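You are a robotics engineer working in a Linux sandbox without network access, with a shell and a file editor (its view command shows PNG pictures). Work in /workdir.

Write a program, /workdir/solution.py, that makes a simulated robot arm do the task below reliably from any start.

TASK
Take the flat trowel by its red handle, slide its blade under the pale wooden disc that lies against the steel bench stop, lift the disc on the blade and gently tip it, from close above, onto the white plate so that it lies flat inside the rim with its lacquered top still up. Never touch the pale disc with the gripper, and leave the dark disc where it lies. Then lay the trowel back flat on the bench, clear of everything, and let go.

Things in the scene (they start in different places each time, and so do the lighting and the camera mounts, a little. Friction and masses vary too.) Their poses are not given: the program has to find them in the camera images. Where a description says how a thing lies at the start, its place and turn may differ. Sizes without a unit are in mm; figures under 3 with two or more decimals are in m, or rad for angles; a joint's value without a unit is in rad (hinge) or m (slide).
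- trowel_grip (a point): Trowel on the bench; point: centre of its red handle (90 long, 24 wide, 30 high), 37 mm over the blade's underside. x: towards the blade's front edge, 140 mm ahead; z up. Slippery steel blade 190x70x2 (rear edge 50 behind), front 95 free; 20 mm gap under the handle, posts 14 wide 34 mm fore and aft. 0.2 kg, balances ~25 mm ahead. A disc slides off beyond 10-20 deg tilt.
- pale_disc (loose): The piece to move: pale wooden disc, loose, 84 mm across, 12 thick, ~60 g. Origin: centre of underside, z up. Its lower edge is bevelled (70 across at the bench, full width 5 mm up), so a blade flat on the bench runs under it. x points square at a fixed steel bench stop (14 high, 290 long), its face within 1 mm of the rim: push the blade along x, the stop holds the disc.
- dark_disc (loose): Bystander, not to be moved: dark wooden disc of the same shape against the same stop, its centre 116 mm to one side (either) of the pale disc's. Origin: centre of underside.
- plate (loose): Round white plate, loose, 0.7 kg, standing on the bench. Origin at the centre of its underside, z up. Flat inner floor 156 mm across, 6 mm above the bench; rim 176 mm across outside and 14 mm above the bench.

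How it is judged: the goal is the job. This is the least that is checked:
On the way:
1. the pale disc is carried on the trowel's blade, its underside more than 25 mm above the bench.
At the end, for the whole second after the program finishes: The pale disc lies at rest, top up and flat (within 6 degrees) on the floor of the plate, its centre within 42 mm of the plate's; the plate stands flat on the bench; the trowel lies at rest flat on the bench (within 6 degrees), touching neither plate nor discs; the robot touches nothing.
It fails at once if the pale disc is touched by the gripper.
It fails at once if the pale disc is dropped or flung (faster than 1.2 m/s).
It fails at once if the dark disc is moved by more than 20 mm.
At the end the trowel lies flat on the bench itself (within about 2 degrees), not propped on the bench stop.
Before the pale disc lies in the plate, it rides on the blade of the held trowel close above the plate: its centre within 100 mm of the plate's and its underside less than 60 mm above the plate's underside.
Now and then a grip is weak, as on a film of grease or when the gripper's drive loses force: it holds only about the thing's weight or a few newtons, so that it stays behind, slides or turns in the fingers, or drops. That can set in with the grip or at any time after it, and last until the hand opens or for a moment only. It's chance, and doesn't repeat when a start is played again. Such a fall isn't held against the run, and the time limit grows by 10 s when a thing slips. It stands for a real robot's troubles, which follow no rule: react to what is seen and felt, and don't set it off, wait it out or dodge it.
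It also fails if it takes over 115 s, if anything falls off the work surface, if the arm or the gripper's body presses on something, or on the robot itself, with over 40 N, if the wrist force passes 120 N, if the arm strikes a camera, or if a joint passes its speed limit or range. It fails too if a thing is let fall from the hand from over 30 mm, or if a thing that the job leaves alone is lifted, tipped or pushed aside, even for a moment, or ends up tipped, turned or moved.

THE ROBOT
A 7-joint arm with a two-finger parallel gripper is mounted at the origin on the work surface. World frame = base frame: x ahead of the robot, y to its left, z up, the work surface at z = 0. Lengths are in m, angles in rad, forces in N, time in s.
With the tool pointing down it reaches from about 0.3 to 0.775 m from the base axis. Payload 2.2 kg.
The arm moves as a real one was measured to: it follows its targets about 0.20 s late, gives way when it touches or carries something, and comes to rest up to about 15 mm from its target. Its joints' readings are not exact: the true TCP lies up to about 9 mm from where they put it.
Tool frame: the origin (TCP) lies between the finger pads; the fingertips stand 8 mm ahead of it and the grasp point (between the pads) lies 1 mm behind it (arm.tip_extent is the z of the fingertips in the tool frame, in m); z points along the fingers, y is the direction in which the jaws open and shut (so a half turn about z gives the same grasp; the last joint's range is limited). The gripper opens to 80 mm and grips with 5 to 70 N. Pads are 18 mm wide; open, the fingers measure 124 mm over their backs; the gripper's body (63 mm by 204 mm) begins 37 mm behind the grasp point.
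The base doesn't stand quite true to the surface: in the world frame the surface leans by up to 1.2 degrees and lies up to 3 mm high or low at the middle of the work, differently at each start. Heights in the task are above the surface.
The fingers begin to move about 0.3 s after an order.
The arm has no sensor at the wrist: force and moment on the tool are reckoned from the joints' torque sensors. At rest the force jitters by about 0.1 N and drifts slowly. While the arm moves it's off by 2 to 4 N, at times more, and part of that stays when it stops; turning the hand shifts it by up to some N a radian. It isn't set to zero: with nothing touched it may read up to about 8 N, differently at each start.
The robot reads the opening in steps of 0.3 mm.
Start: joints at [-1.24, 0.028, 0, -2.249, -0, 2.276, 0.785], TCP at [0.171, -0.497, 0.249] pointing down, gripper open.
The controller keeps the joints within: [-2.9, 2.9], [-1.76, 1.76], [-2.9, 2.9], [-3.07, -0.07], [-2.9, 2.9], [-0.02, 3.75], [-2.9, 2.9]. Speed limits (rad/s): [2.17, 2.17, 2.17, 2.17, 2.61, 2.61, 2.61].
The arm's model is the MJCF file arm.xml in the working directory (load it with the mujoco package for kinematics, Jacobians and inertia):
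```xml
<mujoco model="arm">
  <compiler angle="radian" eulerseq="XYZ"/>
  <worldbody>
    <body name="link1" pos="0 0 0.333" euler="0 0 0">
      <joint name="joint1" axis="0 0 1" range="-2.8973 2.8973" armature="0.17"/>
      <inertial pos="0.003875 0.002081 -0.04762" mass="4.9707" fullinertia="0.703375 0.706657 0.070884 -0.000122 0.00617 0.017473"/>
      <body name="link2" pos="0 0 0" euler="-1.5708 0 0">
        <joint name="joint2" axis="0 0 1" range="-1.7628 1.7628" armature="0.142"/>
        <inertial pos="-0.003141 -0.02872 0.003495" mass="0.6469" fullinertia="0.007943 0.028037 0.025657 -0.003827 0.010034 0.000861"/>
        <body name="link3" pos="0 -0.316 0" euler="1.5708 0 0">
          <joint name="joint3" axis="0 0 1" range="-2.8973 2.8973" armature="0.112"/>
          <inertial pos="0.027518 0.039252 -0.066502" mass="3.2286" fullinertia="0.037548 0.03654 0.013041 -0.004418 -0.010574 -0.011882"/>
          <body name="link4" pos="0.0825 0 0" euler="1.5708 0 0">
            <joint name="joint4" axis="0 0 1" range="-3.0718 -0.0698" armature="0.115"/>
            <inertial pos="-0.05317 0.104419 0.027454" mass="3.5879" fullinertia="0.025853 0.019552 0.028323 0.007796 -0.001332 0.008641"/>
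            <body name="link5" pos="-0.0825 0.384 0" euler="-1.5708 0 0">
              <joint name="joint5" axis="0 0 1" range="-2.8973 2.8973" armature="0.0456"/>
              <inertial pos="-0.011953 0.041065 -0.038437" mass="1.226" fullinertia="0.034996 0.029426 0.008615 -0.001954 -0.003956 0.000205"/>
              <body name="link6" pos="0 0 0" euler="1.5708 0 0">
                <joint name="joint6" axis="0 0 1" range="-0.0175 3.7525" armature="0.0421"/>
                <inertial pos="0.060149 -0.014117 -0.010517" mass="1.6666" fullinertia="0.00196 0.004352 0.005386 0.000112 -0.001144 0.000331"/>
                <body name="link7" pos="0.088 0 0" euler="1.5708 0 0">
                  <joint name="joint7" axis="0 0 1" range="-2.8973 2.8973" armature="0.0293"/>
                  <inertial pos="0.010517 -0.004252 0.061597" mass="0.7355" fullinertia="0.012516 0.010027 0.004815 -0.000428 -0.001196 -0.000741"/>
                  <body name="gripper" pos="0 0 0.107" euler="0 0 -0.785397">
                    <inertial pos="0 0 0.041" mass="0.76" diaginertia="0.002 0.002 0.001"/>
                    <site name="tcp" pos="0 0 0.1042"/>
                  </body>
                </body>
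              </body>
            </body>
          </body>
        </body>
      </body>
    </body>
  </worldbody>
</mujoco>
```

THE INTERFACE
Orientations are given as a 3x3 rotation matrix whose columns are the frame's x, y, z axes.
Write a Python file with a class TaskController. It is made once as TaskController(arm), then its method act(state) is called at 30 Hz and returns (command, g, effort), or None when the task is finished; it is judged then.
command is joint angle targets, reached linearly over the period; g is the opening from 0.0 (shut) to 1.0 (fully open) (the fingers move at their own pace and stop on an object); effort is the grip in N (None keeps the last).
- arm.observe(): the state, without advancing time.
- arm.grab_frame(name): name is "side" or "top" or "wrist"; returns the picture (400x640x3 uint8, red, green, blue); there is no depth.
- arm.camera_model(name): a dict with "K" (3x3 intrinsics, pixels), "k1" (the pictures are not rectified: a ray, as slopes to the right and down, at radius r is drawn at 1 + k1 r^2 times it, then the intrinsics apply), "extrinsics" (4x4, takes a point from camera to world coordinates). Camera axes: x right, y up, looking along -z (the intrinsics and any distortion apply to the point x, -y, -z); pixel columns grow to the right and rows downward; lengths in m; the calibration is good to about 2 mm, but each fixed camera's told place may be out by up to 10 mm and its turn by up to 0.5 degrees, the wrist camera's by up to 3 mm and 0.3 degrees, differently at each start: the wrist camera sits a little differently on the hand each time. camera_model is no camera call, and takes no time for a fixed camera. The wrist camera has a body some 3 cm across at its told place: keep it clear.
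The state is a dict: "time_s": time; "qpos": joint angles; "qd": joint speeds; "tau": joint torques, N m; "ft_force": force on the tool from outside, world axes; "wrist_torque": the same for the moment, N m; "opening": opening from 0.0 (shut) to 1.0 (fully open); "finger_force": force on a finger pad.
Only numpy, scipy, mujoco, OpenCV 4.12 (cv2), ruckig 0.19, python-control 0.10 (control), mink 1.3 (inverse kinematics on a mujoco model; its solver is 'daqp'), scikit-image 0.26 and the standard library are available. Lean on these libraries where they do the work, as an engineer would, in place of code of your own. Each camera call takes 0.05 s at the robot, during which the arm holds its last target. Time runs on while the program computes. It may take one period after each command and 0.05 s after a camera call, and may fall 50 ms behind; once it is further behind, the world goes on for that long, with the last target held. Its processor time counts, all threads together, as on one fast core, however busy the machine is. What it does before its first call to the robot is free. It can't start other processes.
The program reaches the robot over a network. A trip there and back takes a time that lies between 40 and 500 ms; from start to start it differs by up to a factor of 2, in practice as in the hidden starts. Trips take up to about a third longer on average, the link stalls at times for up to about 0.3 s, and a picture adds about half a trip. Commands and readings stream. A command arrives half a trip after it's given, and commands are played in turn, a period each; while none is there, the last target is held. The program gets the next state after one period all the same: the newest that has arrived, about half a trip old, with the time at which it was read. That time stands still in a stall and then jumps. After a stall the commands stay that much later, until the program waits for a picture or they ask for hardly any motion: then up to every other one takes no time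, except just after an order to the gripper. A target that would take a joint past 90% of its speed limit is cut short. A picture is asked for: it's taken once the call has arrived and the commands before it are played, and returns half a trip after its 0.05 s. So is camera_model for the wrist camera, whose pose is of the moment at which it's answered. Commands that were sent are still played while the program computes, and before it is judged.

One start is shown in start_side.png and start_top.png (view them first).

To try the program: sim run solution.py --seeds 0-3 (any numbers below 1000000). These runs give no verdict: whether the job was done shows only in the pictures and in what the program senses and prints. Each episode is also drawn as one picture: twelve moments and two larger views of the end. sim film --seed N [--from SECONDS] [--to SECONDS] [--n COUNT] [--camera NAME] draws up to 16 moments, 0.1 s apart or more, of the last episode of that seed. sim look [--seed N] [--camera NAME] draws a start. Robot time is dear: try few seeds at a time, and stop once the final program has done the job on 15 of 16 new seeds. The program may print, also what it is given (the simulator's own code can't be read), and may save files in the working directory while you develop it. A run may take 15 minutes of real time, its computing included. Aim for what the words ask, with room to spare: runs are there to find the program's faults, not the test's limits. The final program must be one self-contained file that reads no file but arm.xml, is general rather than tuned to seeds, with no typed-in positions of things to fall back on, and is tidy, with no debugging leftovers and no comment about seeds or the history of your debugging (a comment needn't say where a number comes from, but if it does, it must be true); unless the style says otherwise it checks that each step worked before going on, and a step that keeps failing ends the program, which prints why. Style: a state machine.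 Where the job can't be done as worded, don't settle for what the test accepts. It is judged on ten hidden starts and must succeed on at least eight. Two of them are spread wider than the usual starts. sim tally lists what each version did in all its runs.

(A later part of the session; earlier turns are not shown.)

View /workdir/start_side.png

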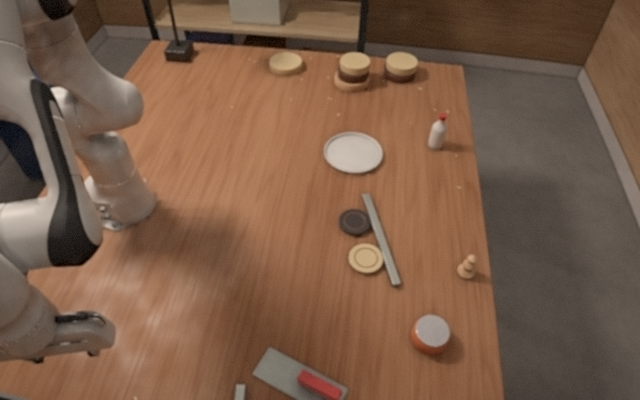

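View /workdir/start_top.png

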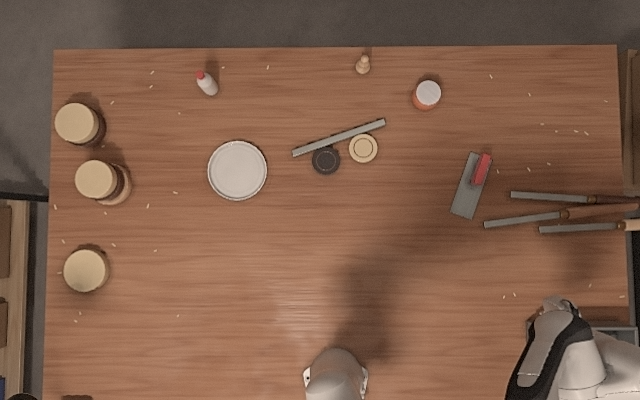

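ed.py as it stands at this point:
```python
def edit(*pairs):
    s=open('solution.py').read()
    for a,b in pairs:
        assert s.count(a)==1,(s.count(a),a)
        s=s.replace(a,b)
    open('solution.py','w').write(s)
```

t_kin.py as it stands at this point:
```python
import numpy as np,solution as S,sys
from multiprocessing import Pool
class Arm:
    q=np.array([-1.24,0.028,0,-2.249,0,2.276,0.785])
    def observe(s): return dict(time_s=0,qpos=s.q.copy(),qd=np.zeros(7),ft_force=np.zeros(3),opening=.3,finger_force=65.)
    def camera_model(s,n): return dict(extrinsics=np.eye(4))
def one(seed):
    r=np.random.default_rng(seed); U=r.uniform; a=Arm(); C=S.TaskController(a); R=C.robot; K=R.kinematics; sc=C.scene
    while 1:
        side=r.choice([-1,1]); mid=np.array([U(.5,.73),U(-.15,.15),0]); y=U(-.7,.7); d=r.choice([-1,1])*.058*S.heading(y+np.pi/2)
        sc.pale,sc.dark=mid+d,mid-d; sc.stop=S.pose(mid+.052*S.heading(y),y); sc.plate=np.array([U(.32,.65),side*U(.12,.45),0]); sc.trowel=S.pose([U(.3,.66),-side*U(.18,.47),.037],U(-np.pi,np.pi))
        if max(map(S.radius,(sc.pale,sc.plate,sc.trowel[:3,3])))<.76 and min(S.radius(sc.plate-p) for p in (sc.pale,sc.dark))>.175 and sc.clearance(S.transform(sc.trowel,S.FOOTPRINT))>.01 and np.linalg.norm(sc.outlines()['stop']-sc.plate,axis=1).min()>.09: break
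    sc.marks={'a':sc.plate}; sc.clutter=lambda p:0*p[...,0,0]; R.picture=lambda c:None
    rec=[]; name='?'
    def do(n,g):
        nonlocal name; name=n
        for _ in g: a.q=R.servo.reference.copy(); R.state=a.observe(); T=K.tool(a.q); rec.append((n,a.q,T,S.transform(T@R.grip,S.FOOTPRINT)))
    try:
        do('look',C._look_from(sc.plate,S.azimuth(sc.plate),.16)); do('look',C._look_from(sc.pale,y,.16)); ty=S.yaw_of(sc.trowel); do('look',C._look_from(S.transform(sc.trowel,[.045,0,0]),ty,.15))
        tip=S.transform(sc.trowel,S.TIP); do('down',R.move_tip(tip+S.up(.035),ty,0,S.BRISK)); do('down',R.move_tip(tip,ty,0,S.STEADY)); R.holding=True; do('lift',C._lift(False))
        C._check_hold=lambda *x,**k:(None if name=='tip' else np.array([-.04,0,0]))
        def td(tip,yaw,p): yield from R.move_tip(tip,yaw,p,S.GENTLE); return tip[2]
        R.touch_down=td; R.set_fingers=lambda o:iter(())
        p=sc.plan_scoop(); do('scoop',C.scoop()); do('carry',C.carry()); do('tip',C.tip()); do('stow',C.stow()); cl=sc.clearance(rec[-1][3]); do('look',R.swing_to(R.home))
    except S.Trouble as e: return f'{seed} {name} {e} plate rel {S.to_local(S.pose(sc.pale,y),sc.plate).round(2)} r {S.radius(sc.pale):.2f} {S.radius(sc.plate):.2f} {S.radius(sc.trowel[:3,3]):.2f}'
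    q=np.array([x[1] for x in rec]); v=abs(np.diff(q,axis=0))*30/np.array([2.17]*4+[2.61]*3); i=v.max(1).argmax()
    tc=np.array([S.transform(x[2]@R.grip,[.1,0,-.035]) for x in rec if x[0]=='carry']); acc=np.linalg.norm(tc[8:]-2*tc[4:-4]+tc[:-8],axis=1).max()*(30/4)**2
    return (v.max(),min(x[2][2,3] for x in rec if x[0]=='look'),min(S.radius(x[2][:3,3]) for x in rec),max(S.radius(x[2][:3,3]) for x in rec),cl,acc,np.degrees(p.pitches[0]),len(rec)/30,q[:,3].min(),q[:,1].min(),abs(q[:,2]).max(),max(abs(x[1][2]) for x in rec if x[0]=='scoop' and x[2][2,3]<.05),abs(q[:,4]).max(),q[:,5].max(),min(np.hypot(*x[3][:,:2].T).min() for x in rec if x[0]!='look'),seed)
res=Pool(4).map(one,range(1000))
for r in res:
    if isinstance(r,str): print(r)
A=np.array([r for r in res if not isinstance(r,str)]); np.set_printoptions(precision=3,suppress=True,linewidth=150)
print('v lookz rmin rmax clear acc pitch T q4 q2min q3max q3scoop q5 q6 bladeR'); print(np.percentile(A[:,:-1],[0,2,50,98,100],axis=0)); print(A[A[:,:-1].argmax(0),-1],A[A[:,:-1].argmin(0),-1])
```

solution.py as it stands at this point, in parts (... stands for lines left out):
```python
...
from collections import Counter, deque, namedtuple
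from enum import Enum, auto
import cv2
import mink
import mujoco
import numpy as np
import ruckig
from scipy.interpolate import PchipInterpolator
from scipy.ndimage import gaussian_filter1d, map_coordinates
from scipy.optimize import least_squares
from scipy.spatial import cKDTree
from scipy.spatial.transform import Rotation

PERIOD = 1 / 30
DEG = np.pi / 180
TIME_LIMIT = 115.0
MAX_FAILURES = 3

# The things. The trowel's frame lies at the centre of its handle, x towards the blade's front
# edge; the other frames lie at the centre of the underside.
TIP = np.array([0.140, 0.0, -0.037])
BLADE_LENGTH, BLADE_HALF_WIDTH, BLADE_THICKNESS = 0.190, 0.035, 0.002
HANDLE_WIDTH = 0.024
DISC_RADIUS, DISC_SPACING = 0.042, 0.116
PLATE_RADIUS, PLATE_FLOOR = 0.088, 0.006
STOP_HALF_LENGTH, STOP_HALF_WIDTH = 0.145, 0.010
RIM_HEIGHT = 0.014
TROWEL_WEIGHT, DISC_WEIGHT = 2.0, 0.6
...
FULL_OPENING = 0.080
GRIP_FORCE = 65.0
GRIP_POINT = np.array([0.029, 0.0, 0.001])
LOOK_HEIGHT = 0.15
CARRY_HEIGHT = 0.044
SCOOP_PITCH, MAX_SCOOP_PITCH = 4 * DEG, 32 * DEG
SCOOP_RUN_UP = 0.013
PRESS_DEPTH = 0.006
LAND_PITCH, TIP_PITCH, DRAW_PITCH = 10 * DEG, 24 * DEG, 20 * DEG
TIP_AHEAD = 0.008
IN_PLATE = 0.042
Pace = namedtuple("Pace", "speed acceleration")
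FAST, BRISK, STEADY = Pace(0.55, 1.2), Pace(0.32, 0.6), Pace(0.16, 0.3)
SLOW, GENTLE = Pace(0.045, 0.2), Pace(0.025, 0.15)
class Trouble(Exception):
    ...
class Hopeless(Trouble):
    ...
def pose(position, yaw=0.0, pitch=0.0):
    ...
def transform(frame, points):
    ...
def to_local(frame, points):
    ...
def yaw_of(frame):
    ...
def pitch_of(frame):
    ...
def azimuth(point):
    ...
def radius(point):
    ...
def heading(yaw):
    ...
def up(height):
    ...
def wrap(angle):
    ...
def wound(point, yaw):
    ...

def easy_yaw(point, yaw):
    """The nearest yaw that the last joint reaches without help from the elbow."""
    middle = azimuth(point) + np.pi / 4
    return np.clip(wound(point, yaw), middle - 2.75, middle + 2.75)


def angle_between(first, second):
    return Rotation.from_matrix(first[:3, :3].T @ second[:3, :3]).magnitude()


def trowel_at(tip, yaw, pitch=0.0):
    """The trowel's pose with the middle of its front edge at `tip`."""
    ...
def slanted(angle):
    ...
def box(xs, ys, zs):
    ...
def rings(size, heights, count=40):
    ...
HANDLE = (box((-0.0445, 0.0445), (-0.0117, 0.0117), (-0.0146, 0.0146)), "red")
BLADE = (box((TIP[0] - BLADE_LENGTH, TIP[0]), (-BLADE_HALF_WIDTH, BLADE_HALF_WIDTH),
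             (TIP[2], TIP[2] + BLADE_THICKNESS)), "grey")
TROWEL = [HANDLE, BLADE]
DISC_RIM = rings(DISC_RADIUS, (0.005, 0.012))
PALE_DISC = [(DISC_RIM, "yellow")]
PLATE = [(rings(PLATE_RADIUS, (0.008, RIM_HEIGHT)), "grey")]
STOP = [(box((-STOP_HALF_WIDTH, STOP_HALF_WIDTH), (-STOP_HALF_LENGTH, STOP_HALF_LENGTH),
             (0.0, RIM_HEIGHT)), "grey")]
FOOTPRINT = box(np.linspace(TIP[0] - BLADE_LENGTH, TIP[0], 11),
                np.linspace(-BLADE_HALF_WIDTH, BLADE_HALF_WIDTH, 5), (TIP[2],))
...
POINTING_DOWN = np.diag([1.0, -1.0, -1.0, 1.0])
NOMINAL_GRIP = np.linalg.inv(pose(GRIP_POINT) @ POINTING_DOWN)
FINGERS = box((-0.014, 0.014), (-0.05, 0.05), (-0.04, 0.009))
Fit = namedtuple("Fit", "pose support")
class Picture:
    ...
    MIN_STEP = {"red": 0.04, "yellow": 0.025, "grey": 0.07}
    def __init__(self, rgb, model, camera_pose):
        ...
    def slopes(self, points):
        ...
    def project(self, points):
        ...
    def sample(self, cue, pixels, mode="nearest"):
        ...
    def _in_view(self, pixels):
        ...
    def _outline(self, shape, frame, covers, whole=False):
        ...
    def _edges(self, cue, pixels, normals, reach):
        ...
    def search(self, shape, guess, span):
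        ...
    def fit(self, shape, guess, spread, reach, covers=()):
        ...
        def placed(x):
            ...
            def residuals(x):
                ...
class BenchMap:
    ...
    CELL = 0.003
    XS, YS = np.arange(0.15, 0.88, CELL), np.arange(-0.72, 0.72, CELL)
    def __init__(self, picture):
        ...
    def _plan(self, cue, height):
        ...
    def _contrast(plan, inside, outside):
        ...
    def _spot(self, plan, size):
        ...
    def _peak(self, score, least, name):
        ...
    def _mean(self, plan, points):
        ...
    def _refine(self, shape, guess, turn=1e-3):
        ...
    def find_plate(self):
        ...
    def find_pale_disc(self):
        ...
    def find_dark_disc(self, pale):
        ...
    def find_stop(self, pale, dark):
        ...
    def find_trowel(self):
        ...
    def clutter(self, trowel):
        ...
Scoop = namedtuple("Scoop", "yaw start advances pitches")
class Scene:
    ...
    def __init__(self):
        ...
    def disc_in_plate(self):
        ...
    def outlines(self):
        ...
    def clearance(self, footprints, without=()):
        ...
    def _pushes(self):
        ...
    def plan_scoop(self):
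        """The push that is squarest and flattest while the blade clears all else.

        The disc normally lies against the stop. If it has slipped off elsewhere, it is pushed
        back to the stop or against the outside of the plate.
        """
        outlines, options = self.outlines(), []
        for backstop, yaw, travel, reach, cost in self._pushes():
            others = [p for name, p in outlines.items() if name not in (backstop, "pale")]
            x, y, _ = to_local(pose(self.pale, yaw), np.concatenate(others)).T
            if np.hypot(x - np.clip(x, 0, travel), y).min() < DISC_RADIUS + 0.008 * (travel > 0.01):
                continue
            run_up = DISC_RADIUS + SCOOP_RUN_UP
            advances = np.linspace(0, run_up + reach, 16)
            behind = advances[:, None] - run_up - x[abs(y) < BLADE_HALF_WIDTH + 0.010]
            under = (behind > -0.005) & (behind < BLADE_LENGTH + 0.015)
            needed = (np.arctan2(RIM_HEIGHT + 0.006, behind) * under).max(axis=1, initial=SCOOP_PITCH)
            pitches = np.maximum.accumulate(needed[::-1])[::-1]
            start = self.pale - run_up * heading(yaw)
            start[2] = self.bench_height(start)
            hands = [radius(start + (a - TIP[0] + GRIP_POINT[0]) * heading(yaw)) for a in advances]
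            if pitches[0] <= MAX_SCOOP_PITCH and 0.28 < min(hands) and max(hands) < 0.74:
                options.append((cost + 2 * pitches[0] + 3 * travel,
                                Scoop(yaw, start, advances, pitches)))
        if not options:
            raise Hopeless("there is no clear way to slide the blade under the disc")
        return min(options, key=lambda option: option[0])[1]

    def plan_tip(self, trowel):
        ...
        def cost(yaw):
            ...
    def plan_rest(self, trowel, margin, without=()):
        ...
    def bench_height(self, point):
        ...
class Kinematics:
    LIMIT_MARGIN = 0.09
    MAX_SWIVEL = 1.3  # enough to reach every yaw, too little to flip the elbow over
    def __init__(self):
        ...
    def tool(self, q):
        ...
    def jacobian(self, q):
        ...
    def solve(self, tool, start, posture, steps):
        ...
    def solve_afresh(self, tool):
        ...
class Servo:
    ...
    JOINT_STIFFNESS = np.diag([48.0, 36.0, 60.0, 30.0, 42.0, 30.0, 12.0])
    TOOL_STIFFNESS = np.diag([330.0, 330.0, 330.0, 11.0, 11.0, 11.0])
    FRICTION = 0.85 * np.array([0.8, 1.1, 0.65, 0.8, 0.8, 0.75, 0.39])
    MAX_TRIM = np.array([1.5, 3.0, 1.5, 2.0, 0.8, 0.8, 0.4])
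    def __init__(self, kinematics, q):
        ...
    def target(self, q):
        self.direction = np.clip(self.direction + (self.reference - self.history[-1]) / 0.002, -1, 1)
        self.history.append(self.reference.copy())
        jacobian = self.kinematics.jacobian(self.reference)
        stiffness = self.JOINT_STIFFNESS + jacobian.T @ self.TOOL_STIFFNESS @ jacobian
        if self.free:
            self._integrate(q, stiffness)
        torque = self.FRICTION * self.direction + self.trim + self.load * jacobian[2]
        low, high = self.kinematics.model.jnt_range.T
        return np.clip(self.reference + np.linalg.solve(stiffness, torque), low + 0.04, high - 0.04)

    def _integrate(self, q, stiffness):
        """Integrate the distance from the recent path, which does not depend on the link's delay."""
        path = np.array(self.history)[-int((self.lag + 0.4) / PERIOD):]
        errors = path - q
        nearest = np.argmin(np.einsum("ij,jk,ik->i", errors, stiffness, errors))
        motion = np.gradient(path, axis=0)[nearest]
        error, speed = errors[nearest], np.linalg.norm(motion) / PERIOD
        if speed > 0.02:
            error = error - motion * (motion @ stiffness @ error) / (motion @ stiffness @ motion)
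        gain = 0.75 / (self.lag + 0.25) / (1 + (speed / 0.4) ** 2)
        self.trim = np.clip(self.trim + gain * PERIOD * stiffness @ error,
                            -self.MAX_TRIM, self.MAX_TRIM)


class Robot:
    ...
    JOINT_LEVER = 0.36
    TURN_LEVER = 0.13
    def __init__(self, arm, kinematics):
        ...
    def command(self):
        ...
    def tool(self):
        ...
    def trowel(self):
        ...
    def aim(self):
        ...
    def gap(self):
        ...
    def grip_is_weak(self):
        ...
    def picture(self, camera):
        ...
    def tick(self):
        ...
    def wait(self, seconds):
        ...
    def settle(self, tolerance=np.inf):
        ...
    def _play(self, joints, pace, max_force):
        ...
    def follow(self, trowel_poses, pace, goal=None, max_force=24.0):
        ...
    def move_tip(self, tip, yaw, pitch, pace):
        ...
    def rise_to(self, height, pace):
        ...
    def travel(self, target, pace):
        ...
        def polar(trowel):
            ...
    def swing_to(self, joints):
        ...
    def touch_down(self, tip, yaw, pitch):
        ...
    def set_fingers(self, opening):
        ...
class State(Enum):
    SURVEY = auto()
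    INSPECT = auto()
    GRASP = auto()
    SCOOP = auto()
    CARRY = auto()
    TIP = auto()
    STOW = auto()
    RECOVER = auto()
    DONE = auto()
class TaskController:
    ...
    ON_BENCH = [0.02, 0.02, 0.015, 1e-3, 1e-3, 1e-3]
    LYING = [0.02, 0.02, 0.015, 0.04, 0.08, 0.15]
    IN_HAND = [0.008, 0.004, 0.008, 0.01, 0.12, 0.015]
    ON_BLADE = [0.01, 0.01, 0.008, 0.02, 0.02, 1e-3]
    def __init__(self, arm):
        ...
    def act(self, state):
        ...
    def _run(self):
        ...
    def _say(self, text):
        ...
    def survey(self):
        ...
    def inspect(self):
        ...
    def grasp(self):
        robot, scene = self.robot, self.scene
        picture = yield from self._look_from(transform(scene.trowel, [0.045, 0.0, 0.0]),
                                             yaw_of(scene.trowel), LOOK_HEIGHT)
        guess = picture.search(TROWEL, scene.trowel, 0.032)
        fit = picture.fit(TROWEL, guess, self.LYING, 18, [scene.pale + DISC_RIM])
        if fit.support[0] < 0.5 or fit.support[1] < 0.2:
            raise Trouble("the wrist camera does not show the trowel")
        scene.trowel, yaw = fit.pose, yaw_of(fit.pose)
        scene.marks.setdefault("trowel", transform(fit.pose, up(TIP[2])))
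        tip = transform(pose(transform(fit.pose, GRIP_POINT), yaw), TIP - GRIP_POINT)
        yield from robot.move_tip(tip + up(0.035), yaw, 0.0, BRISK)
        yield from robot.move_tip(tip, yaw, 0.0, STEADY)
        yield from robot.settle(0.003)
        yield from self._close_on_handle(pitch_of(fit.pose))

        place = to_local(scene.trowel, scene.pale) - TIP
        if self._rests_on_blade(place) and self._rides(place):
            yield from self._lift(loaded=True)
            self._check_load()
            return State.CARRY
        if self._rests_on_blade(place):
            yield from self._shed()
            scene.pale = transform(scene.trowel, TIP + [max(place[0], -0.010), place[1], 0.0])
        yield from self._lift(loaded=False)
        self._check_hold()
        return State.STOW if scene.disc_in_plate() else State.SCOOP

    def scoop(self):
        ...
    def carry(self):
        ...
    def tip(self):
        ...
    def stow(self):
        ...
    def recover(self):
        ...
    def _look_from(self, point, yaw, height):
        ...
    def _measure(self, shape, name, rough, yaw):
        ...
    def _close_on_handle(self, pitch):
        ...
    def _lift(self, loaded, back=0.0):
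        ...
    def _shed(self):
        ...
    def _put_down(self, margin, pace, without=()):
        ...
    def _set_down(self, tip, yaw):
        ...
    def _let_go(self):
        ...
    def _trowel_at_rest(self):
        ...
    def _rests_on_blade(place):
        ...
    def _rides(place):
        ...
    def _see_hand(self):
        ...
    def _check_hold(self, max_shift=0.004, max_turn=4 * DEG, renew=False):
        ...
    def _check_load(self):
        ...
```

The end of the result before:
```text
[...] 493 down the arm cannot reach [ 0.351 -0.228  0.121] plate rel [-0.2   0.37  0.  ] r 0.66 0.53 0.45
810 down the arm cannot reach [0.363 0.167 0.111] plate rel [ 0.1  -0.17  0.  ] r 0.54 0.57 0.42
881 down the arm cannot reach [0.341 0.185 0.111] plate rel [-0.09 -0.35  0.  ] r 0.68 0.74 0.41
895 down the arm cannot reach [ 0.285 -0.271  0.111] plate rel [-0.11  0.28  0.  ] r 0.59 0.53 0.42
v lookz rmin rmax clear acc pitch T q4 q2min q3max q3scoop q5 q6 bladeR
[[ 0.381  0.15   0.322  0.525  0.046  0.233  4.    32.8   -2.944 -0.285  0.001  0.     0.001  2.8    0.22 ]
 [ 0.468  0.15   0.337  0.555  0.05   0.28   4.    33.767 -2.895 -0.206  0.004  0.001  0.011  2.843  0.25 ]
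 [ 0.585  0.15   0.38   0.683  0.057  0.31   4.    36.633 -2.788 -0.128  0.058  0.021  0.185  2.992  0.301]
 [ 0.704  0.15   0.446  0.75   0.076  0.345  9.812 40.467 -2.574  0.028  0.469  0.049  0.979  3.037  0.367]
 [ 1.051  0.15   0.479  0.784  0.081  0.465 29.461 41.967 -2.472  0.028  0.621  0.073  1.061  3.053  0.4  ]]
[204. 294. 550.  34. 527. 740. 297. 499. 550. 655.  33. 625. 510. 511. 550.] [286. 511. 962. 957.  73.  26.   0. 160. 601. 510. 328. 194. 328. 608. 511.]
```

```bash
cd /workdir; python - <<'E'
from ed import edit
edit(('''robot.move_tip(tip + up(0.035), yaw, 0.0, BRISK)
''','''robot.move_tip(hand + (TIP - GRIP_POINT)[0] * heading(first_yaw) + up(0.035),
                                  first_yaw, 0.0, BRISK)
'''),
('''        tip = transform(pose(transform(fit.pose, GRIP_POINT), yaw), TIP - GRIP_POINT)
''','''        hand = transform(fit.pose, GRIP_POINT)
'''))
edit(('''        yield from robot.move_tip(hand + (TIP - GRIP_POINT)[0] * heading(first_yaw) + up(0.035),
                                  first_yaw, 0.0, BRISK)
        yield from robot.move_tip(tip, yaw, 0.0, STEADY)
''','''        for height, turn, pace in ((0.035, easy_yaw(hand, yaw), BRISK), (0.0, yaw, STEADY)):
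            tip = transform(pose(hand + up(height), turn), TIP - GRIP_POINT)
            yield from robot.move_tip(tip, turn, 0.0, pace)
'''))
s=open('t_kin.py').read()
s=s.replace("do('down',R.move_tip(tip+S.up(.035),ty,0,S.BRISK))","h=S.transform(sc.trowel,S.GRIP_POINT); ey=S.easy_yaw(h,ty); do('down',R.move_tip(S.transform(S.pose(h+S.up(.035),ey),S.TIP-S.GRIP_POINT),ey,0,S.BRISK))")
open('t_kin.py','w').write(s)
E
OMP_NUM_THREADS=1 python t_kin.py; awk 'length>100{print FILENAME": "FNR}' solution.py; python -m pyflakes solution.py; cat solution.py | sed -n '/^class Robot/,$p'
```

```text
33 down the arm cannot reach [ 0.551 -0.417  0.083] plate rel [-0.24  0.1   0.  ] r 0.59 0.45 0.71
v lookz rmin rmax clear acc pitch T q4 q2min q3max q3scoop q5 q6 bladeR
[[ 0.381  0.15   0.322  0.525  0.046  0.233  4.    32.8   -2.944 -0.285  0.001  0.     0.001  2.8    0.22 ]
 [ 0.469  0.15   0.337  0.555  0.05   0.28   4.    33.767 -2.895 -0.206  0.004  0.001  0.013  2.843  0.25 ]
 [ 0.585  0.15   0.379  0.682  0.057  0.309  4.    36.633 -2.788 -0.128  0.058  0.02   0.181  2.992  0.301]
 [ 0.704  0.15   0.446  0.75   0.076  0.343  9.758 40.467 -2.574  0.028  0.497  0.049  0.983  3.037  0.369]
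 [ 0.719  0.15   0.479  0.784  0.081  0.465 29.461 41.7   -2.472  0.028  1.114  0.073  1.207  3.053  0.4  ]]
[ 29. 294. 550.  34. 527. 740. 297. 586. 550. 655. 520. 625. 520. 511. 550.] [286. 511. 962. 789.  73.  26.   0. 160. 601. 510. 328. 194. 328. 608. 511.]
solution.py: 446
solution.py: 557
solution.py: 568
solution.py: 647
solution.py: 681
solution.py: 700
solution.py: 713
solution.py: 840
solution.py: 1013
solution.py: 1117
class Robot:
    """The arm, hand and cameras. Its actions are generators that yield once per period."""

    JOINT_LEVER = 0.36
    TURN_LEVER = 0.13

    def __init__(self, arm, kinematics):
        self.arm, self.kinematics = arm, kinematics
        self.state = arm.observe()
        self.home = np.array(self.state["qpos"])
        self.servo = Servo(kinematics, self.home)
        self.opening, self.holding, self.weak_periods = 1.0, False, 0
        self.committed = False  # a weak grip is no reason to break off the current move
        self.grip = NOMINAL_GRIP
        self.delays = deque(maxlen=5)
        self.top_model, self.wrist_model = arm.camera_model("top"), arm.camera_model("wrist")
        self.mount = np.linalg.inv(self.tool()) @ self.wrist_model["extrinsics"]

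    def command(self):
        return self.servo.target(self.state["qpos"]), self.opening, GRIP_FORCE

    def tool(self):
        return self.kinematics.tool(self.state["qpos"])

    def trowel(self):
        """The pose of the trowel in the hand, or of where it would be."""
        return self.tool() @ self.grip

    def aim(self):
        """The trowel pose that the arm is being sent to."""
        return self.kinematics.tool(self.servo.reference) @ self.grip

    def gap(self):
        return self.state["opening"] * FULL_OPENING

    def grip_is_weak(self):
        return self.state["finger_force"] < 0.9 * GRIP_FORCE

    def picture(self, camera):
        before = self.state["time_s"]
        rgb = self.arm.grab_frame(camera)
        self.state = self.arm.observe()
        self.delays.append(self.state["time_s"] - before)
        self.servo.lag = np.clip(np.median(self.delays), 0.2, 0.9)
        if camera == "top":
            return Picture(rgb, self.top_model, np.asarray(self.top_model["extrinsics"]))
        return Picture(rgb, self.wrist_model, self.tool() @ self.mount)

    def tick(self):
        yield
        if self.holding and self.gap() < HANDLE_WIDTH - 0.005:
            raise Trouble("the handle has left the fingers")
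        self.weak_periods = self.weak_periods + 1 if self.holding and self.grip_is_weak() else 0
        if self.weak_periods >= 6 and not self.committed:
            raise Trouble("the grip has lost its force")

    def wait(self, seconds):
        for _ in range(round(seconds / PERIOD)):
            yield from self.tick()

    def settle(self, tolerance=np.inf):
        """Wait for the arm to stop, and a little longer if it is not yet within tolerance."""
        yield from self.wait(self.servo.lag)
        still = 0
        for count in range(75):
            still = still + 1 if abs(self.state["qd"]).max() < 0.02 else 0
            error = np.linalg.norm(transform(self.trowel(), TIP / 2) - transform(self.aim(), TIP / 2))
            arrived = abs(self.state["qpos"] - self.servo.reference).max() < 0.06
            if still >= 3 and arrived and (error < tolerance or count > 45):
                return
            yield from self.tick()

    def _play(self, joints, pace, max_force):
        """Run through a joint path, timed so that neither the tool nor a joint is too quick."""
        tools = [self.kinematics.tool(q) for q in joints]
        lengths = [max(np.hypot(np.linalg.norm(b[:3, 3] - a[:3, 3]),
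                                self.TURN_LEVER * angle_between(a, b)),
                       self.JOINT_LEVER * abs(step).max() * pace.speed / FAST.speed, 1e-6)
                   for a, b, step in zip(tools, tools[1:], np.diff(joints, axis=0))]
        path = PchipInterpolator(np.r_[0, np.cumsum(lengths)], joints)
        request, timing = ruckig.InputParameter(1), ruckig.Trajectory(1)
        request.target_position = [sum(lengths)]
        request.max_velocity, request.max_acceleration = [pace.speed], [pace.acceleration]
        request.max_jerk = [8 * pace.acceleration]
        ruckig.Ruckig(1).calculate(request, timing)
        forces = deque(maxlen=4)
        baseline = np.array(self.state["ft_force"])
        for time in np.arange(PERIOD, timing.duration + PERIOD, PERIOD):
            self.servo.reference = path(timing.at_time(min(time, timing.duration))[0][0])
            yield from self.tick()
            forces.append(self.state["ft_force"] - baseline)
            if np.linalg.norm(np.sum(forces, axis=0)) / forces.maxlen > max_force:
                self.servo.reference = np.array(self.state["qpos"])
                raise Trouble("the hand met something in its way")

    def follow(self, trowel_poses, pace, goal=None, max_force=24.0):
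        """Take the trowel frame through closely spaced poses."""
        start, to_tool = self.servo.reference, np.linalg.inv(self.grip)
        joints = [start]
        for count, trowel in enumerate(trowel_poses, 1):
            posture = joints[-1] if goal is None else start + (goal - start) * count / len(trowel_poses)
            joints.append(self.kinematics.solve(trowel @ to_tool, joints[-1], posture, 40))
        yield from self._play(np.array(joints), pace, max_force)

    def move_tip(self, tip, yaw, pitch, pace):
        """Move the blade's front edge along a straight line."""
        aim = self.aim()
        start = np.r_[transform(aim, TIP), yaw + wrap(yaw_of(aim) - yaw), pitch_of(aim)]
        steps = np.linspace(start, np.r_[tip, yaw, pitch], 9)[1:]
        yield from self.follow([trowel_at(s[:3], s[3], s[4]) for s in steps], pace)

    def rise_to(self, height, pace):
        """Go straight up until the blade's front edge is at least at this height."""
        aim = self.aim()
        rise = height - transform(aim, TIP)[2]
        if rise > 0.003:
            yield from self.follow([pose(up(z)) @ aim for z in np.linspace(0, rise, 7)[1:]], pace)

    def travel(self, target, pace):
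        """Swing the trowel frame round the base, drawing in from the bench's far side on the way."""
        def polar(trowel):
            point, yaw = trowel[:3, 3], wound(transform(trowel, GRIP_POINT), yaw_of(trowel))
            return np.array([radius(point), azimuth(point), point[2], yaw, pitch_of(trowel)])

        start, end = polar(self.aim()), polar(target)
        by_joint = start[1] + np.pi / 4 - self.servo.reference[6]
        start[3] = by_joint + wrap(start[3] - by_joint)
        sweep = min(abs(end[1] - start[1]) + 0.3 * abs(end[3] - start[3]), 1.0)
        inwards = max((start[0] + end[0]) / 2 - 0.42, 0.0) * sweep
        poses = []
        for share in np.linspace(0, 1, 21)[1:]:
            r, side, z, yaw, pitch = start + share * (end - start)
            poses.append(pose((r - inwards * np.sin(np.pi * share)) * heading(side) + up(z), yaw, pitch))
        goal = self.kinematics.solve_afresh(target @ np.linalg.inv(self.grip))
        yield from self.follow(poses, pace, goal)

    def swing_to(self, joints):
        """A quick move of the empty hand between two places well above the bench."""
        path = np.linspace(self.servo.reference, joints, 12)
        for q in path[1:-1]:
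            tool = self.kinematics.tool(q)
            if tool[2, 3] < LOOK_HEIGHT - 0.01:
                tool[2, 3] = LOOK_HEIGHT - 0.01
                q[:] = self.kinematics.solve(tool, q, q.copy(), 30)
        yield from self._play(path, FAST, 35.0)

    def touch_down(self, tip, yaw, pitch):
        """Lower the blade until it stops following; return the height of its edge, or None."""
        self.servo.free = False
        for depth in (0.011, 0.018):
            yield from self.move_tip(tip - up(depth), yaw, pitch, GENTLE)
            yield from self.settle()
            height = transform(self.trowel(), TIP)[2]
            if height - (tip[2] - depth) > 0.005:
                return height
        return None

    def set_fingers(self, opening):
        self.holding, self.opening, self.servo.free = False, opening, False
        yield from self.wait(self.servo.lag + 0.4)
        gaps = deque(maxlen=6)
        for _ in range(75):
            gaps.append(self.gap())
            done = self.gap() > 0.06 if opening else np.ptp(gaps) < 0.0005 and self.gap() < 0.05
            if done and len(gaps) == gaps.maxlen:
                return
            yield
        raise Trouble("the fingers do not move as told")


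# ----------------------------------------------------------------------------- state machine

class State(Enum):
    SURVEY = auto()
    INSPECT = auto()
    GRASP = auto()
    SCOOP = auto()
    CARRY = auto()
    TIP = auto()
    STOW = auto()
    RECOVER = auto()
    DONE = auto()


class TaskController:
    # How far a guessed pose may be out: shift along and turn about the thing's own axes.
    ON_BENCH = [0.02, 0.02, 0.015, 1e-3, 1e-3, 1e-3]
    LYING = [0.02, 0.02, 0.015, 0.04, 0.08, 0.15]
    IN_HAND = [0.008, 0.004, 0.008, 0.01, 0.12, 0.015]
    ON_BLADE = [0.01, 0.01, 0.008, 0.02, 0.02, 1e-3]

    def __init__(self, arm):
        self.robot = Robot(arm, Kinematics())
        self.scene = Scene()
        self.surveyed = {}
        self.inspected = set()
        self.laid_down = self.stowed = False
        self.load_place, self.sticky_tips = None, 0
        self.machine = self._run()

    def act(self, state):
        self.robot.state = state
        if next(self.machine, State.DONE) is State.DONE:
            return None
        return self.robot.command()

    def _run(self):
        steps = {State.SURVEY: self.survey, State.INSPECT: self.inspect, State.GRASP: self.grasp,
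                 State.SCOOP: self.scoop, State.CARRY: self.carry, State.TIP: self.tip,
                 State.STOW: self.stow, State.RECOVER: self.recover}
        state, failures, verdict = State.SURVEY, Counter(), None
        while state is not State.DONE:
            self._say(state.name)
            self.robot.committed = state is State.RECOVER
            try:
                state = yield from steps[state]()
            except Trouble as trouble:
                self._say(f"{state.name} failed: {trouble}")
                failures[state] += 1
                if failures[state] >= MAX_FAILURES or isinstance(trouble, Hopeless):
                    verdict = f"gave up in {state.name}: {trouble}"
                state = State.DONE if failures[State.RECOVER] >= MAX_FAILURES else State.RECOVER
            if verdict and state is State.SURVEY:
                break
        self._say(verdict or "done")

    def _say(self, text):
        print(f"{self.robot.state['time_s']:6.1f} s  {text}")

    # States

    def survey(self):
        """With the arm out of the way, find everything in the top picture."""
        robot, scene = self.robot, self.scene
        if self.surveyed:
            yield from robot.swing_to(robot.home)
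            yield from robot.wait(0.3)
        bench = BenchMap(robot.picture("top"))
        seen = {"plate": bench.find_plate(), "pale": bench.find_pale_disc()}
        scene.trowel = bench.find_trowel()
        if scene.stop is None:
            scene.dark = bench.find_dark_disc(seen["pale"])
            scene.stop = bench.find_stop(seen["pale"], scene.dark)
            scene.clutter = bench.clutter(scene.trowel)
        for name, place in seen.items():
            if name not in self.surveyed or radius(place - self.surveyed[name]) > 0.004:
                self.surveyed[name] = place
                setattr(scene, name, place)
                self.inspected.discard(name)
        offset = seen["pale"] - seen["plate"]
        if radius(offset) < IN_PLATE - 0.010 and self._trowel_at_rest():
            self._say(f"the disc lies {radius(offset) * 1e3:.0f} mm off centre")
            return State.DONE
        return State.INSPECT

    def inspect(self):
        """Measure the plate and the disc from close by, as the arm's own joints place them."""
        scene = self.scene
        if "plate" not in self.inspected:
            scene.plate = yield from self._measure(PLATE, "plate", scene.plate, azimuth(scene.plate))
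            scene.marks.setdefault("plate", scene.plate)
            self.inspected.add("plate")
        if "pale" not in self.inspected:
            place = yield from self._measure(PALE_DISC, "pale disc", scene.pale, yaw_of(scene.stop))
            if "pale" not in scene.marks:
                scene.marks["pale"] = place
                scene.dark = scene.dark + place - scene.pale
                scene.stop = pose(place - scene.pale) @ scene.stop
            scene.pale = place
            self.inspected.add("pale")
        if scene.disc_in_plate() and self._trowel_at_rest():
            self._say(f"the disc lies {radius(scene.pale - scene.plate) * 1e3:.0f} mm off centre")
            return State.DONE
        if self.stowed:
            self.stowed = False
            raise Trouble("the disc or the trowel does not lie as it should")
        return State.GRASP

    def grasp(self):
        robot, scene = self.robot, self.scene
        picture = yield from self._look_from(transform(scene.trowel, [0.045, 0.0, 0.0]),
                                             yaw_of(scene.trowel), LOOK_HEIGHT)
        guess = picture.search(TROWEL, scene.trowel, 0.032)
        fit = picture.fit(TROWEL, guess, self.LYING, 18, [scene.pale + DISC_RIM])
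        if fit.support[0] < 0.5 or fit.support[1] < 0.2:
            raise Trouble("the wrist camera does not show the trowel")
        scene.trowel, yaw = fit.pose, yaw_of(fit.pose)
        scene.marks.setdefault("trowel", transform(fit.pose, up(TIP[2])))
        hand = transform(fit.pose, GRIP_POINT)
        for height, turn, pace in ((0.035, easy_yaw(hand, yaw), BRISK), (0.0, yaw, STEADY)):
            tip = transform(pose(hand + up(height), turn), TIP - GRIP_POINT)
            yield from robot.move_tip(tip, turn, 0.0, pace)
        yield from robot.settle(0.003)
        yield from self._close_on_handle(pitch_of(fit.pose))

        place = to_local(scene.trowel, scene.pale) - TIP
        if self._rests_on_blade(place) and self._rides(place):
            yield from self._lift(loaded=True)
            self._check_load()
            return State.CARRY
        if self._rests_on_blade(place):
            yield from self._shed()
            scene.pale = transform(scene.trowel, TIP + [max(place[0], -0.010), place[1], 0.0])
        yield from self._lift(loaded=False)
        self._check_hold()
        return State.STOW if scene.disc_in_plate() else State.SCOOP

    def scoop(self):
        """Press the front edge lightly on the bench and push it under the disc."""
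        robot, scene = self.robot, self.scene
        plan = scene.plan_scoop()
        yaw, forward = plan.yaw, heading(plan.yaw)
        yield from robot.travel(trowel_at(plan.start + up(CARRY_HEIGHT), yaw), BRISK)
        yield from robot.move_tip(plan.start + up(0.015), yaw, plan.pitches[0], STEADY)
        yield from robot.settle(0.003)
        self._check_hold()
        bench = yield from robot.touch_down(plan.start, yaw, plan.pitches[0])
        if bench is None or bench - plan.start[2] > 0.008:
            raise Trouble("the blade did not come to rest on the bench")
        start = plan.start * [1, 1, 0] + up(bench - PRESS_DEPTH)
        course = forward - up(0.01)  # a little downhill, in case the bench leans away
        yield from robot.follow([trowel_at(start + advance * course, yaw, pitch) for advance, pitch
                                 in zip(plan.advances, plan.pitches)], SLOW, max_force=16.0)
        yield from robot.settle()
        place = self._check_hold(0.005, 6 * DEG)
        if place is None or not self._rides(place):
            raise Trouble("the blade did not get under the disc")
        tip = transform(robot.trowel(), TIP) - 0.010 * forward + up(0.002)
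        yield from robot.move_tip(tip, yaw, pitch_of(robot.aim()), SLOW)
        yield from self._lift(loaded=True, back=2 * DISC_RADIUS)
        self._check_load()
        return State.CARRY

    def carry(self):
        robot, scene = self.robot, self.scene
        yaw = scene.plan_tip(robot.aim())
        tip = scene.plate + TIP_AHEAD * heading(yaw) + up(CARRY_HEIGHT - 0.005)
        yield from robot.travel(trowel_at(tip, yaw), STEADY)
        yield from robot.settle()
        self._check_load()
        return State.TIP

    def tip(self):
        """Rest the front edge on the plate's floor, let the disc slide down, draw the blade out."""
        robot, scene = self.robot, self.scene
        yaw = yaw_of(robot.aim())
        forward, aside = heading(yaw), heading(yaw + np.pi / 2)
        floor = scene.plate + up(PLATE_FLOOR) - 0.5 * self.load_place[1] * aside
        yield from robot.move_tip(floor + TIP_AHEAD * forward + up(0.010), yaw, LAND_PITCH, SLOW)
        height = yield from robot.touch_down(floor + TIP_AHEAD * forward, yaw, LAND_PITCH)
        if height is None:
            raise Trouble("the blade did not come to rest on the plate")
        robot.committed = True
        floor[2], steeper = height - PRESS_DEPTH / 2, 4 * DEG * self.sticky_tips
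        yield from robot.move_tip(floor + TIP_AHEAD * forward, yaw, LAND_PITCH, SLOW)
        yield from robot.move_tip(floor + TIP_AHEAD * forward, yaw, TIP_PITCH + steeper, GENTLE)
        robot.servo.load = TROWEL_WEIGHT
        yield from robot.wait(0.3)
        yield from robot.move_tip(floor - 0.042 * forward, yaw, DRAW_PITCH + steeper, SLOW)
        yield from robot.move_tip(floor - 0.062 * forward + up(0.014), yaw, TIP_PITCH, SLOW)
        robot.servo.free = True
        yield from robot.move_tip(floor - 0.075 * forward + up(CARRY_HEIGHT), yaw, 5 * DEG, STEADY)
        yield from robot.settle()
        if self._check_hold() is not None:
            self.sticky_tips += 1
            if self.sticky_tips >= MAX_FAILURES:
                raise Trouble("the disc does not slide off the blade")
            return State.CARRY
        scene.pale = scene.plate
        self.surveyed.pop("pale", None)
        return State.STOW

    def stow(self):
        yield from self._put_down(0.05, BRISK)
        self.stowed = True
        if self.robot.state["time_s"] > TIME_LIMIT - 6:
            self._say("no time is left for a last look")
            return State.DONE
        return State.SURVEY

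    def recover(self):
        """Put the trowel down as near as can be if the hand still has it, let go, get clear."""
        robot, scene = self.robot, self.scene
        robot.holding = robot.opening == 0.0 and robot.gap() > HANDLE_WIDTH - 0.005
        self.surveyed.pop("pale", None)
        yield from robot.settle()
        if not robot.holding:
            yield from self._let_go()
            return State.SURVEY
        fit, _ = self._see_hand()
        if fit.support[0] > 0.5:
            robot.grip = np.linalg.inv(robot.tool()) @ fit.pose
        yaw = yaw_of(robot.aim())
        tip = transform(robot.trowel(), TIP) - 0.008 * heading(yaw)
        if radius(tip - scene.plate) < IN_PLATE:
            yield from self._set_down(tip * [1, 1, 0] + up(scene.plate[2] + RIM_HEIGHT), yaw)
        elif scene.clearance(transform(trowel_at(tip, yaw), FOOTPRINT), without=("pale",)) > 0.004:
            yield from self._set_down(tip * [1, 1, 0] + up(scene.bench_height(tip)), yaw)
        else:
            yield from robot.rise_to(scene.bench_height(tip) + CARRY_HEIGHT - 0.010, STEADY)
            yield from self._put_down(0.025, STEADY, without=("pale",))
        return State.SURVEY

    # Steps shared between states

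    def _look_from(self, point, yaw, height):
        robot = self.robot
        point = min(radius(point), 0.73) * heading(azimuth(point)) + up(height)
        tool = pose(point, easy_yaw(point, yaw)) @ POINTING_DOWN
        yield from robot.swing_to(robot.kinematics.solve_afresh(tool))
        yield from robot.settle()
        return robot.picture("wrist")

    def _measure(self, shape, name, rough, yaw):
        """The place of a round thing, from a wrist picture taken above it."""
        picture = yield from self._look_from(rough - 0.01 * heading(yaw), yaw, LOOK_HEIGHT + 0.01)
        fit = picture.fit(shape, picture.search(shape, pose(rough), 0.04), self.ON_BENCH, 14)
        if fit.support[0] < 0.4:
            raise Trouble(f"the wrist camera does not show the {name}")
        return fit.pose[:3, 3]

    def _close_on_handle(self, pitch):
        """Grip the trowel, which lies at this pitch, and once more if the grip feels weak."""
        robot = self.robot
        self.laid_down = False
        robot.grip = robot.grip @ slanted(pitch - pitch_of(robot.trowel()))
        for attempt in range(2):
            if attempt:
                self._say("the grip feels weak, taking it anew")
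                yield from robot.set_fingers(1.0)
            yield from robot.set_fingers(0.0)
            if abs(robot.gap() - HANDLE_WIDTH) > 0.004:
                raise Trouble(f"the fingers closed to {robot.gap() * 1e3:.0f} mm, not on the handle")
            robot.holding = True
            self._check_hold(0.012, 7 * DEG, renew=True)
            if not robot.grip_is_weak():
                return
        raise Trouble("the grip stays weak")

    def _lift(self, loaded, back=0.0):
        """Raise the blade level to carrying height, drawing it back by `back` on the way."""
        robot = self.robot
        tip = transform(robot.aim(), TIP) - back * heading(yaw_of(robot.aim()))
        tip[2] = max(self.scene.bench_height(tip) + CARRY_HEIGHT, tip[2] + 0.010)
        robot.servo.load = TROWEL_WEIGHT + DISC_WEIGHT * loaded
        yield from robot.move_tip(tip, yaw_of(robot.aim()), 0.0, STEADY)
        robot.servo.free = True
        yield from robot.settle()

    def _shed(self):
        """Draw the blade out from under a disc that lies only partly on it."""
        robot, scene = self.robot, self.scene
        tip, yaw = transform(robot.trowel(), TIP), yaw_of(robot.aim())
        tip[2] = scene.bench_height(tip) + PLATE_FLOOR * (radius(tip - scene.plate) < PLATE_RADIUS)
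        robot.servo.load = TROWEL_WEIGHT
        yield from robot.move_tip(tip, yaw, DRAW_PITCH, SLOW)
        yield from robot.move_tip(tip - 0.06 * heading(yaw), yaw, DRAW_PITCH, SLOW)

    def _put_down(self, margin, pace, without=()):
        robot, scene = self.robot, self.scene
        spot, yaw = scene.plan_rest(robot.aim(), margin, without)
        tip = spot + TIP[0] * heading(yaw) + up(scene.bench_height(spot))
        yield from robot.travel(trowel_at(tip + up(CARRY_HEIGHT), yaw), pace)
        yield from self._set_down(tip, yaw)

    def _set_down(self, tip, yaw):
        """Lower the trowel level and let go, even if a weak grip hides the touch."""
        robot = self.robot
        robot.committed = True
        above = np.clip(transform(robot.trowel(), TIP)[2] - tip[2], 0.0, 0.010)
        yield from robot.move_tip(tip + up(above), yaw, 0.0, STEADY)
        yield from robot.touch_down(tip, yaw, 0.0)
        self.laid_down = True
        yield from self._let_go()

    def _let_go(self):
        robot = self.robot
        robot.holding, robot.servo.load = False, 0.0
        yield from robot.follow([robot.trowel()], STEADY)
        yield from robot.set_fingers(1.0)
        robot.grip, robot.servo.free = NOMINAL_GRIP, True
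        yield from robot.rise_to(LOOK_HEIGHT + TIP[2], BRISK)

    # Checks

    def _trowel_at_rest(self):
        """Whether the trowel lies clear, and was laid there or there is no time to lay it anew."""
        clear = self.scene.clearance(transform(self.scene.trowel, FOOTPRINT)) > 0.015
        return clear and (self.laid_down or self.robot.state["time_s"] > TIME_LIMIT - 20)

    @staticmethod
    def _rests_on_blade(place):
        """Whether a disc at this place, measured from the front edge, touches the blade's top."""
        return (-0.10 < place[0] < DISC_RADIUS - 0.012 and abs(place[2] - 0.004) < 0.012
                and abs(place[1]) < DISC_RADIUS + BLADE_HALF_WIDTH - 0.012)

    @staticmethod
    def _rides(place):
        """Whether the disc is far enough on the blade to be carried."""
        return place[0] < -0.012 and abs(place[1]) < 0.024

    def _see_hand(self):
        """The trowel's fit in the wrist picture, and the disc's place on the blade or None."""
        robot = self.robot
        picture, expected = robot.picture("wrist"), robot.trowel()
        seat = expected @ pose(TIP + [-DISC_RADIUS, 0.0, BLADE_THICKNESS])
        disc = picture.fit(PALE_DISC, picture.search(PALE_DISC, seat, 0.036), self.ON_BLADE, 20)
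        covers = [transform(robot.tool(), FINGERS)]
        disc_seen = disc.support[0] > 0.7
        if disc_seen:
            covers.append(transform(disc.pose, DISC_RIM))
        fits = []
        for slant in np.array([0, 12, -12, 24, -24]) * DEG:
            fits.append(picture.fit(TROWEL, expected @ slanted(slant), self.IN_HAND, 36, covers))
            if fits[-1].support[0] > 0.6:
                break
        fit = max(fits, key=lambda f: sum(f.support))
        place = to_local(fit.pose, disc.pose[:3, 3]) - TIP
        if not disc_seen or not self._rests_on_blade(place):
            return fit, None
        if self._rides(place):
            # The disc hides the blade's sides, but its own height tells the blade's slant.
            slant = (BLADE_THICKNESS - place[2]) / (place + TIP - GRIP_POINT)[0]
            fit = fit._replace(pose=fit.pose @ slanted(slant))
        return fit, place

    def _check_hold(self, max_shift=0.004, max_turn=4 * DEG, renew=False):
        """Make sure that the trowel has not slipped; return the disc's place on it, if any."""
        robot = self.robot
        fit, place = self._see_hand()
        if fit.support[0] < 0.5:
            raise Trouble("the handle is not where the fingers took it")
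        expected = robot.trowel()
        shift = np.linalg.norm(transform(fit.pose, GRIP_POINT) - transform(expected, GRIP_POINT))
        turn = angle_between(fit.pose, expected)
        if shift > max_shift or turn > max_turn:
            raise Trouble(f"the trowel slipped by {shift * 1e3:.0f} mm and {turn / DEG:.0f} degrees")
        # A loaded blade is measured less well, so small changes are then not taken over.
        if renew or place is None or turn > 2 * DEG or shift > 0.003:
            robot.grip = np.linalg.inv(robot.tool()) @ fit.pose
        return place

    def _check_load(self):
        self.load_place = self._check_hold()
        if self.load_place is None:
            raise Trouble("the disc is not on the blade")
```

```bash
cd /workdir; python - <<'E'
from ed import edit
edit(('''        for height, turn, pace in ((0.035, easy_yaw(hand, yaw), BRISK), (0.0, yaw, STEADY)):
''','''        # A yaw that needs the elbow's help is only taken up low down, where the elbow can give it.
        awkward = abs(wrap(easy_yaw(hand, yaw) - yaw)) > 1e-6
        first_yaw = yaw_of(robot.aim()) if awkward else yaw
        for height, turn, pace in ((0.035, first_yaw, BRISK), (0.0, yaw, STEADY)):
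'''),
('''            error = np.linalg.norm(transform(self.trowel(), TIP / 2) - transform(self.aim(), TIP / 2))
''','''            error = shift_between(self.trowel(), self.aim(), TIP / 2)
'''),
('''        shift = np.linalg.norm(transform(fit.pose, GRIP_POINT) - transform(expected, GRIP_POINT))
''','''        shift = shift_between(fit.pose, expected, GRIP_POINT)
'''),
('''def angle_between''','''def shift_between(first, second, point):
    return np.linalg.norm(transform(first, point) - transform(second, point))


def angle_between'''),
('''            posture = joints[-1] if goal is None else start + (goal - start) * count / len(trowel_poses)
''','''            share = count / len(trowel_poses)
            posture = joints[-1] if goal is None else start + share * (goal - start)
'''),
('''through closely spaced poses."""''','''through closely spaced poses, easing towards `goal` joints."""'''),
('''drawing in from the bench's far side on the way."""''','''keeping away from the bench's far side."""'''),
('''            poses.append(pose((r - inwards * np.sin(np.pi * share)) * heading(side) + up(z), yaw, pitch))
''','''            r -= inwards * np.sin(np.pi * share)
            poses.append(pose(r * heading(side) + up(z), yaw, pitch))
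'''),
('''            scene.plate = yield from self._measure(PLATE, "plate", scene.plate, azimuth(scene.plate))
''','''            yaw = azimuth(scene.plate)
            scene.plate = yield from self._measure(PLATE, "plate", scene.plate, yaw)
'''),
('''f"the fingers closed to {robot.gap() * 1e3:.0f} mm, not on the handle"''','''f"the fingers missed the handle, at {robot.gap() * 1e3:.0f} mm"'''),
('''f"the trowel slipped by {shift * 1e3:.0f} mm and {turn / DEG:.0f} degrees"''','''f"the trowel slipped by {shift * 1e3:.0f} mm and {turn / DEG:.0f} deg"'''),
('''            needed = (np.arctan2(RIM_HEIGHT + 0.006, behind) * under).max(axis=1, initial=SCOOP_PITCH)
''','''            slopes = np.arctan2(RIM_HEIGHT + 0.006, behind) * under
            needed = slopes.max(axis=1, initial=SCOOP_PITCH)
'''),
('''        self.direction = np.clip(self.direction + (self.reference - self.history[-1]) / 0.002, -1, 1)
''','''        step = self.reference - self.history[-1]
        self.direction = np.clip(self.direction + step / 0.002, -1, 1)
'''),
('''"""Integrate the distance from the recent path, which does not depend on the link's delay."""''','''"""Integrate the distance from the recent path, so that the link's delay is no error."""'''),
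('''    def grasp(self):
''','''    def grasp(self):
        """Take the trowel where it balances and lift it, with the disc if that is on the blade."""
'''),
('''    def carry(self):
''','''    def carry(self):
        """Bring the loaded blade, low and level, over the plate."""
'''),
('''    def stow(self):
''','''    def stow(self):
        """Lay the trowel on the nearest bare stretch of bench."""
'''),
('''self._look_from(transform(scene.trowel, [0.045, 0.0, 0.0]),
                                             yaw_of(scene.trowel), LOOK_HEIGHT)''','''self._look_from(transform(scene.trowel, [0.035, 0.0, 0.0]),
                                             yaw_of(scene.trowel), LOOK_HEIGHT)''') if False else ('PERIOD = 1 / 30','PERIOD = 1 / 30'),
)
s=open('t_kin.py').read()
s=s.replace("ey=S.easy_yaw(h,ty);","ey=S.yaw_of(R.aim()) if abs(S.wrap(S.easy_yaw(h,ty)-ty))>1e-6 else ty;")
open('t_kin.py','w').write(s)
E
OMP_NUM_THREADS=1 python t_kin.py; awk 'length>100{print FILENAME": "FNR}' solution.py; python -m pyflakes solution.py; sim run solution.py --seeds 100-103
```

```text
v lookz rmin rmax clear acc pitch T q4 q2min q3max q3scoop q5 q6 bladeR
[[ 0.397  0.15   0.322  0.525  0.046  0.252  4.    32.9   -2.944 -0.285  0.001  0.     0.001  2.8    0.22 ]
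 [ 0.468  0.15   0.337  0.555  0.05   0.28   4.    33.767 -2.895 -0.206  0.004  0.001  0.011  2.843  0.25 ]
 [ 0.585  0.15   0.38   0.683  0.057  0.31   4.    36.633 -2.788 -0.128  0.058  0.02   0.185  2.992  0.301]
 [ 0.704  0.15   0.446  0.75   0.076  0.345  9.749 40.434 -2.576  0.028  0.503  0.049  0.979  3.037  0.366]
 [ 0.71   0.15   0.479  0.784  0.081  0.465 29.461 41.6   -2.472  0.028  0.842  0.073  1.061  3.053  0.4  ]]
[732. 294. 550.  34. 527. 740. 297. 586. 550. 655. 881. 625. 510. 511. 550.] [628. 511. 962. 364.  73.  26.   0. 548. 601. 510. 328. 194. 328. 608. 511.]
seed 100: ran (60.98 s, 1.12 s of it while the program computed)
  peaks (forces smoothed over 0.04 s; joint_speed as a share of its limit): {'wrist_N': 8.03, 'joint_speed': 0.56}
  printed:
       0.2 s  SURVEY
       0.9 s  INSPECT
       7.3 s  GRASP
      17.1 s  SCOOP
      32.4 s  CARRY
      36.4 s  TIP
      47.2 s  STOW
      53.6 s  SURVEY
      55.9 s  INSPECT
      59.5 s  the disc lies 35 mm off centre
      59.5 s  done
seed 101: ran (57.38 s, 1.12 s of it while the program computed)
  peaks (forces smoothed over 0.04 s; joint_speed as a share of its limit): {'wrist_N': 9.43, 'joint_speed': 0.58}
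  printed:
       0.1 s  SURVEY
       0.5 s  INSPECT
       7.2 s  GRASP
      13.8 s  the grip feels weak, taking it anew
      18.5 s  SCOOP
      32.4 s  CARRY
      36.0 s  TIP
      46.0 s  STOW
      52.5 s  SURVEY
      55.7 s  the disc lies 5 mm off centre
      55.7 s  done
seed 102: ran (67.61 s, 1.47 s of it while the program computed)
  peaks (forces smoothed over 0.04 s; joint_speed as a share of its limit): {'wrist_N': 7.57, 'joint_speed': 0.45}
  printed:
       0.1 s  SURVEY
       0.5 s  INSPECT
       5.6 s  GRASP
      11.7 s  GRASP failed: the fingers missed the handle, at 37 mm
      11.7 s  RECOVER
      17.3 s  SURVEY
      20.5 s  INSPECT
      23.9 s  GRASP
      32.6 s  SCOOP
      44.9 s  CARRY
      47.9 s  TIP
      58.0 s  STOW
      64.0 s  SURVEY
      65.9 s  the disc lies 1 mm off centre
      65.9 s  done
seed 103: ran (51.76 s, 1.09 s of it while the program computed)
  peaks (forces smoothed over 0.04 s; joint_speed as a share of its limit): {'wrist_N': 8.6, 'joint_speed': 0.47}
  printed:
       0.1 s  SURVEY
       0.5 s  INSPECT
       6.5 s  GRASP
      14.9 s  SCOOP
      27.8 s  CARRY
      32.0 s  TIP
      42.0 s  STOW
      48.0 s  SURVEY
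      50.0 s  the disc lies 4 mm off centre
      50.0 s  done
seed 100 drawn, picture: /workdir/pics/film_16_100.png
seed 101 drawn, picture: /workdir/pics/film_16_101.png
seed 102 drawn, picture: /workdir/pics/film_16_102.png
seed 103 drawn, picture: /workdir/pics/film_16_103.png
4 run
```

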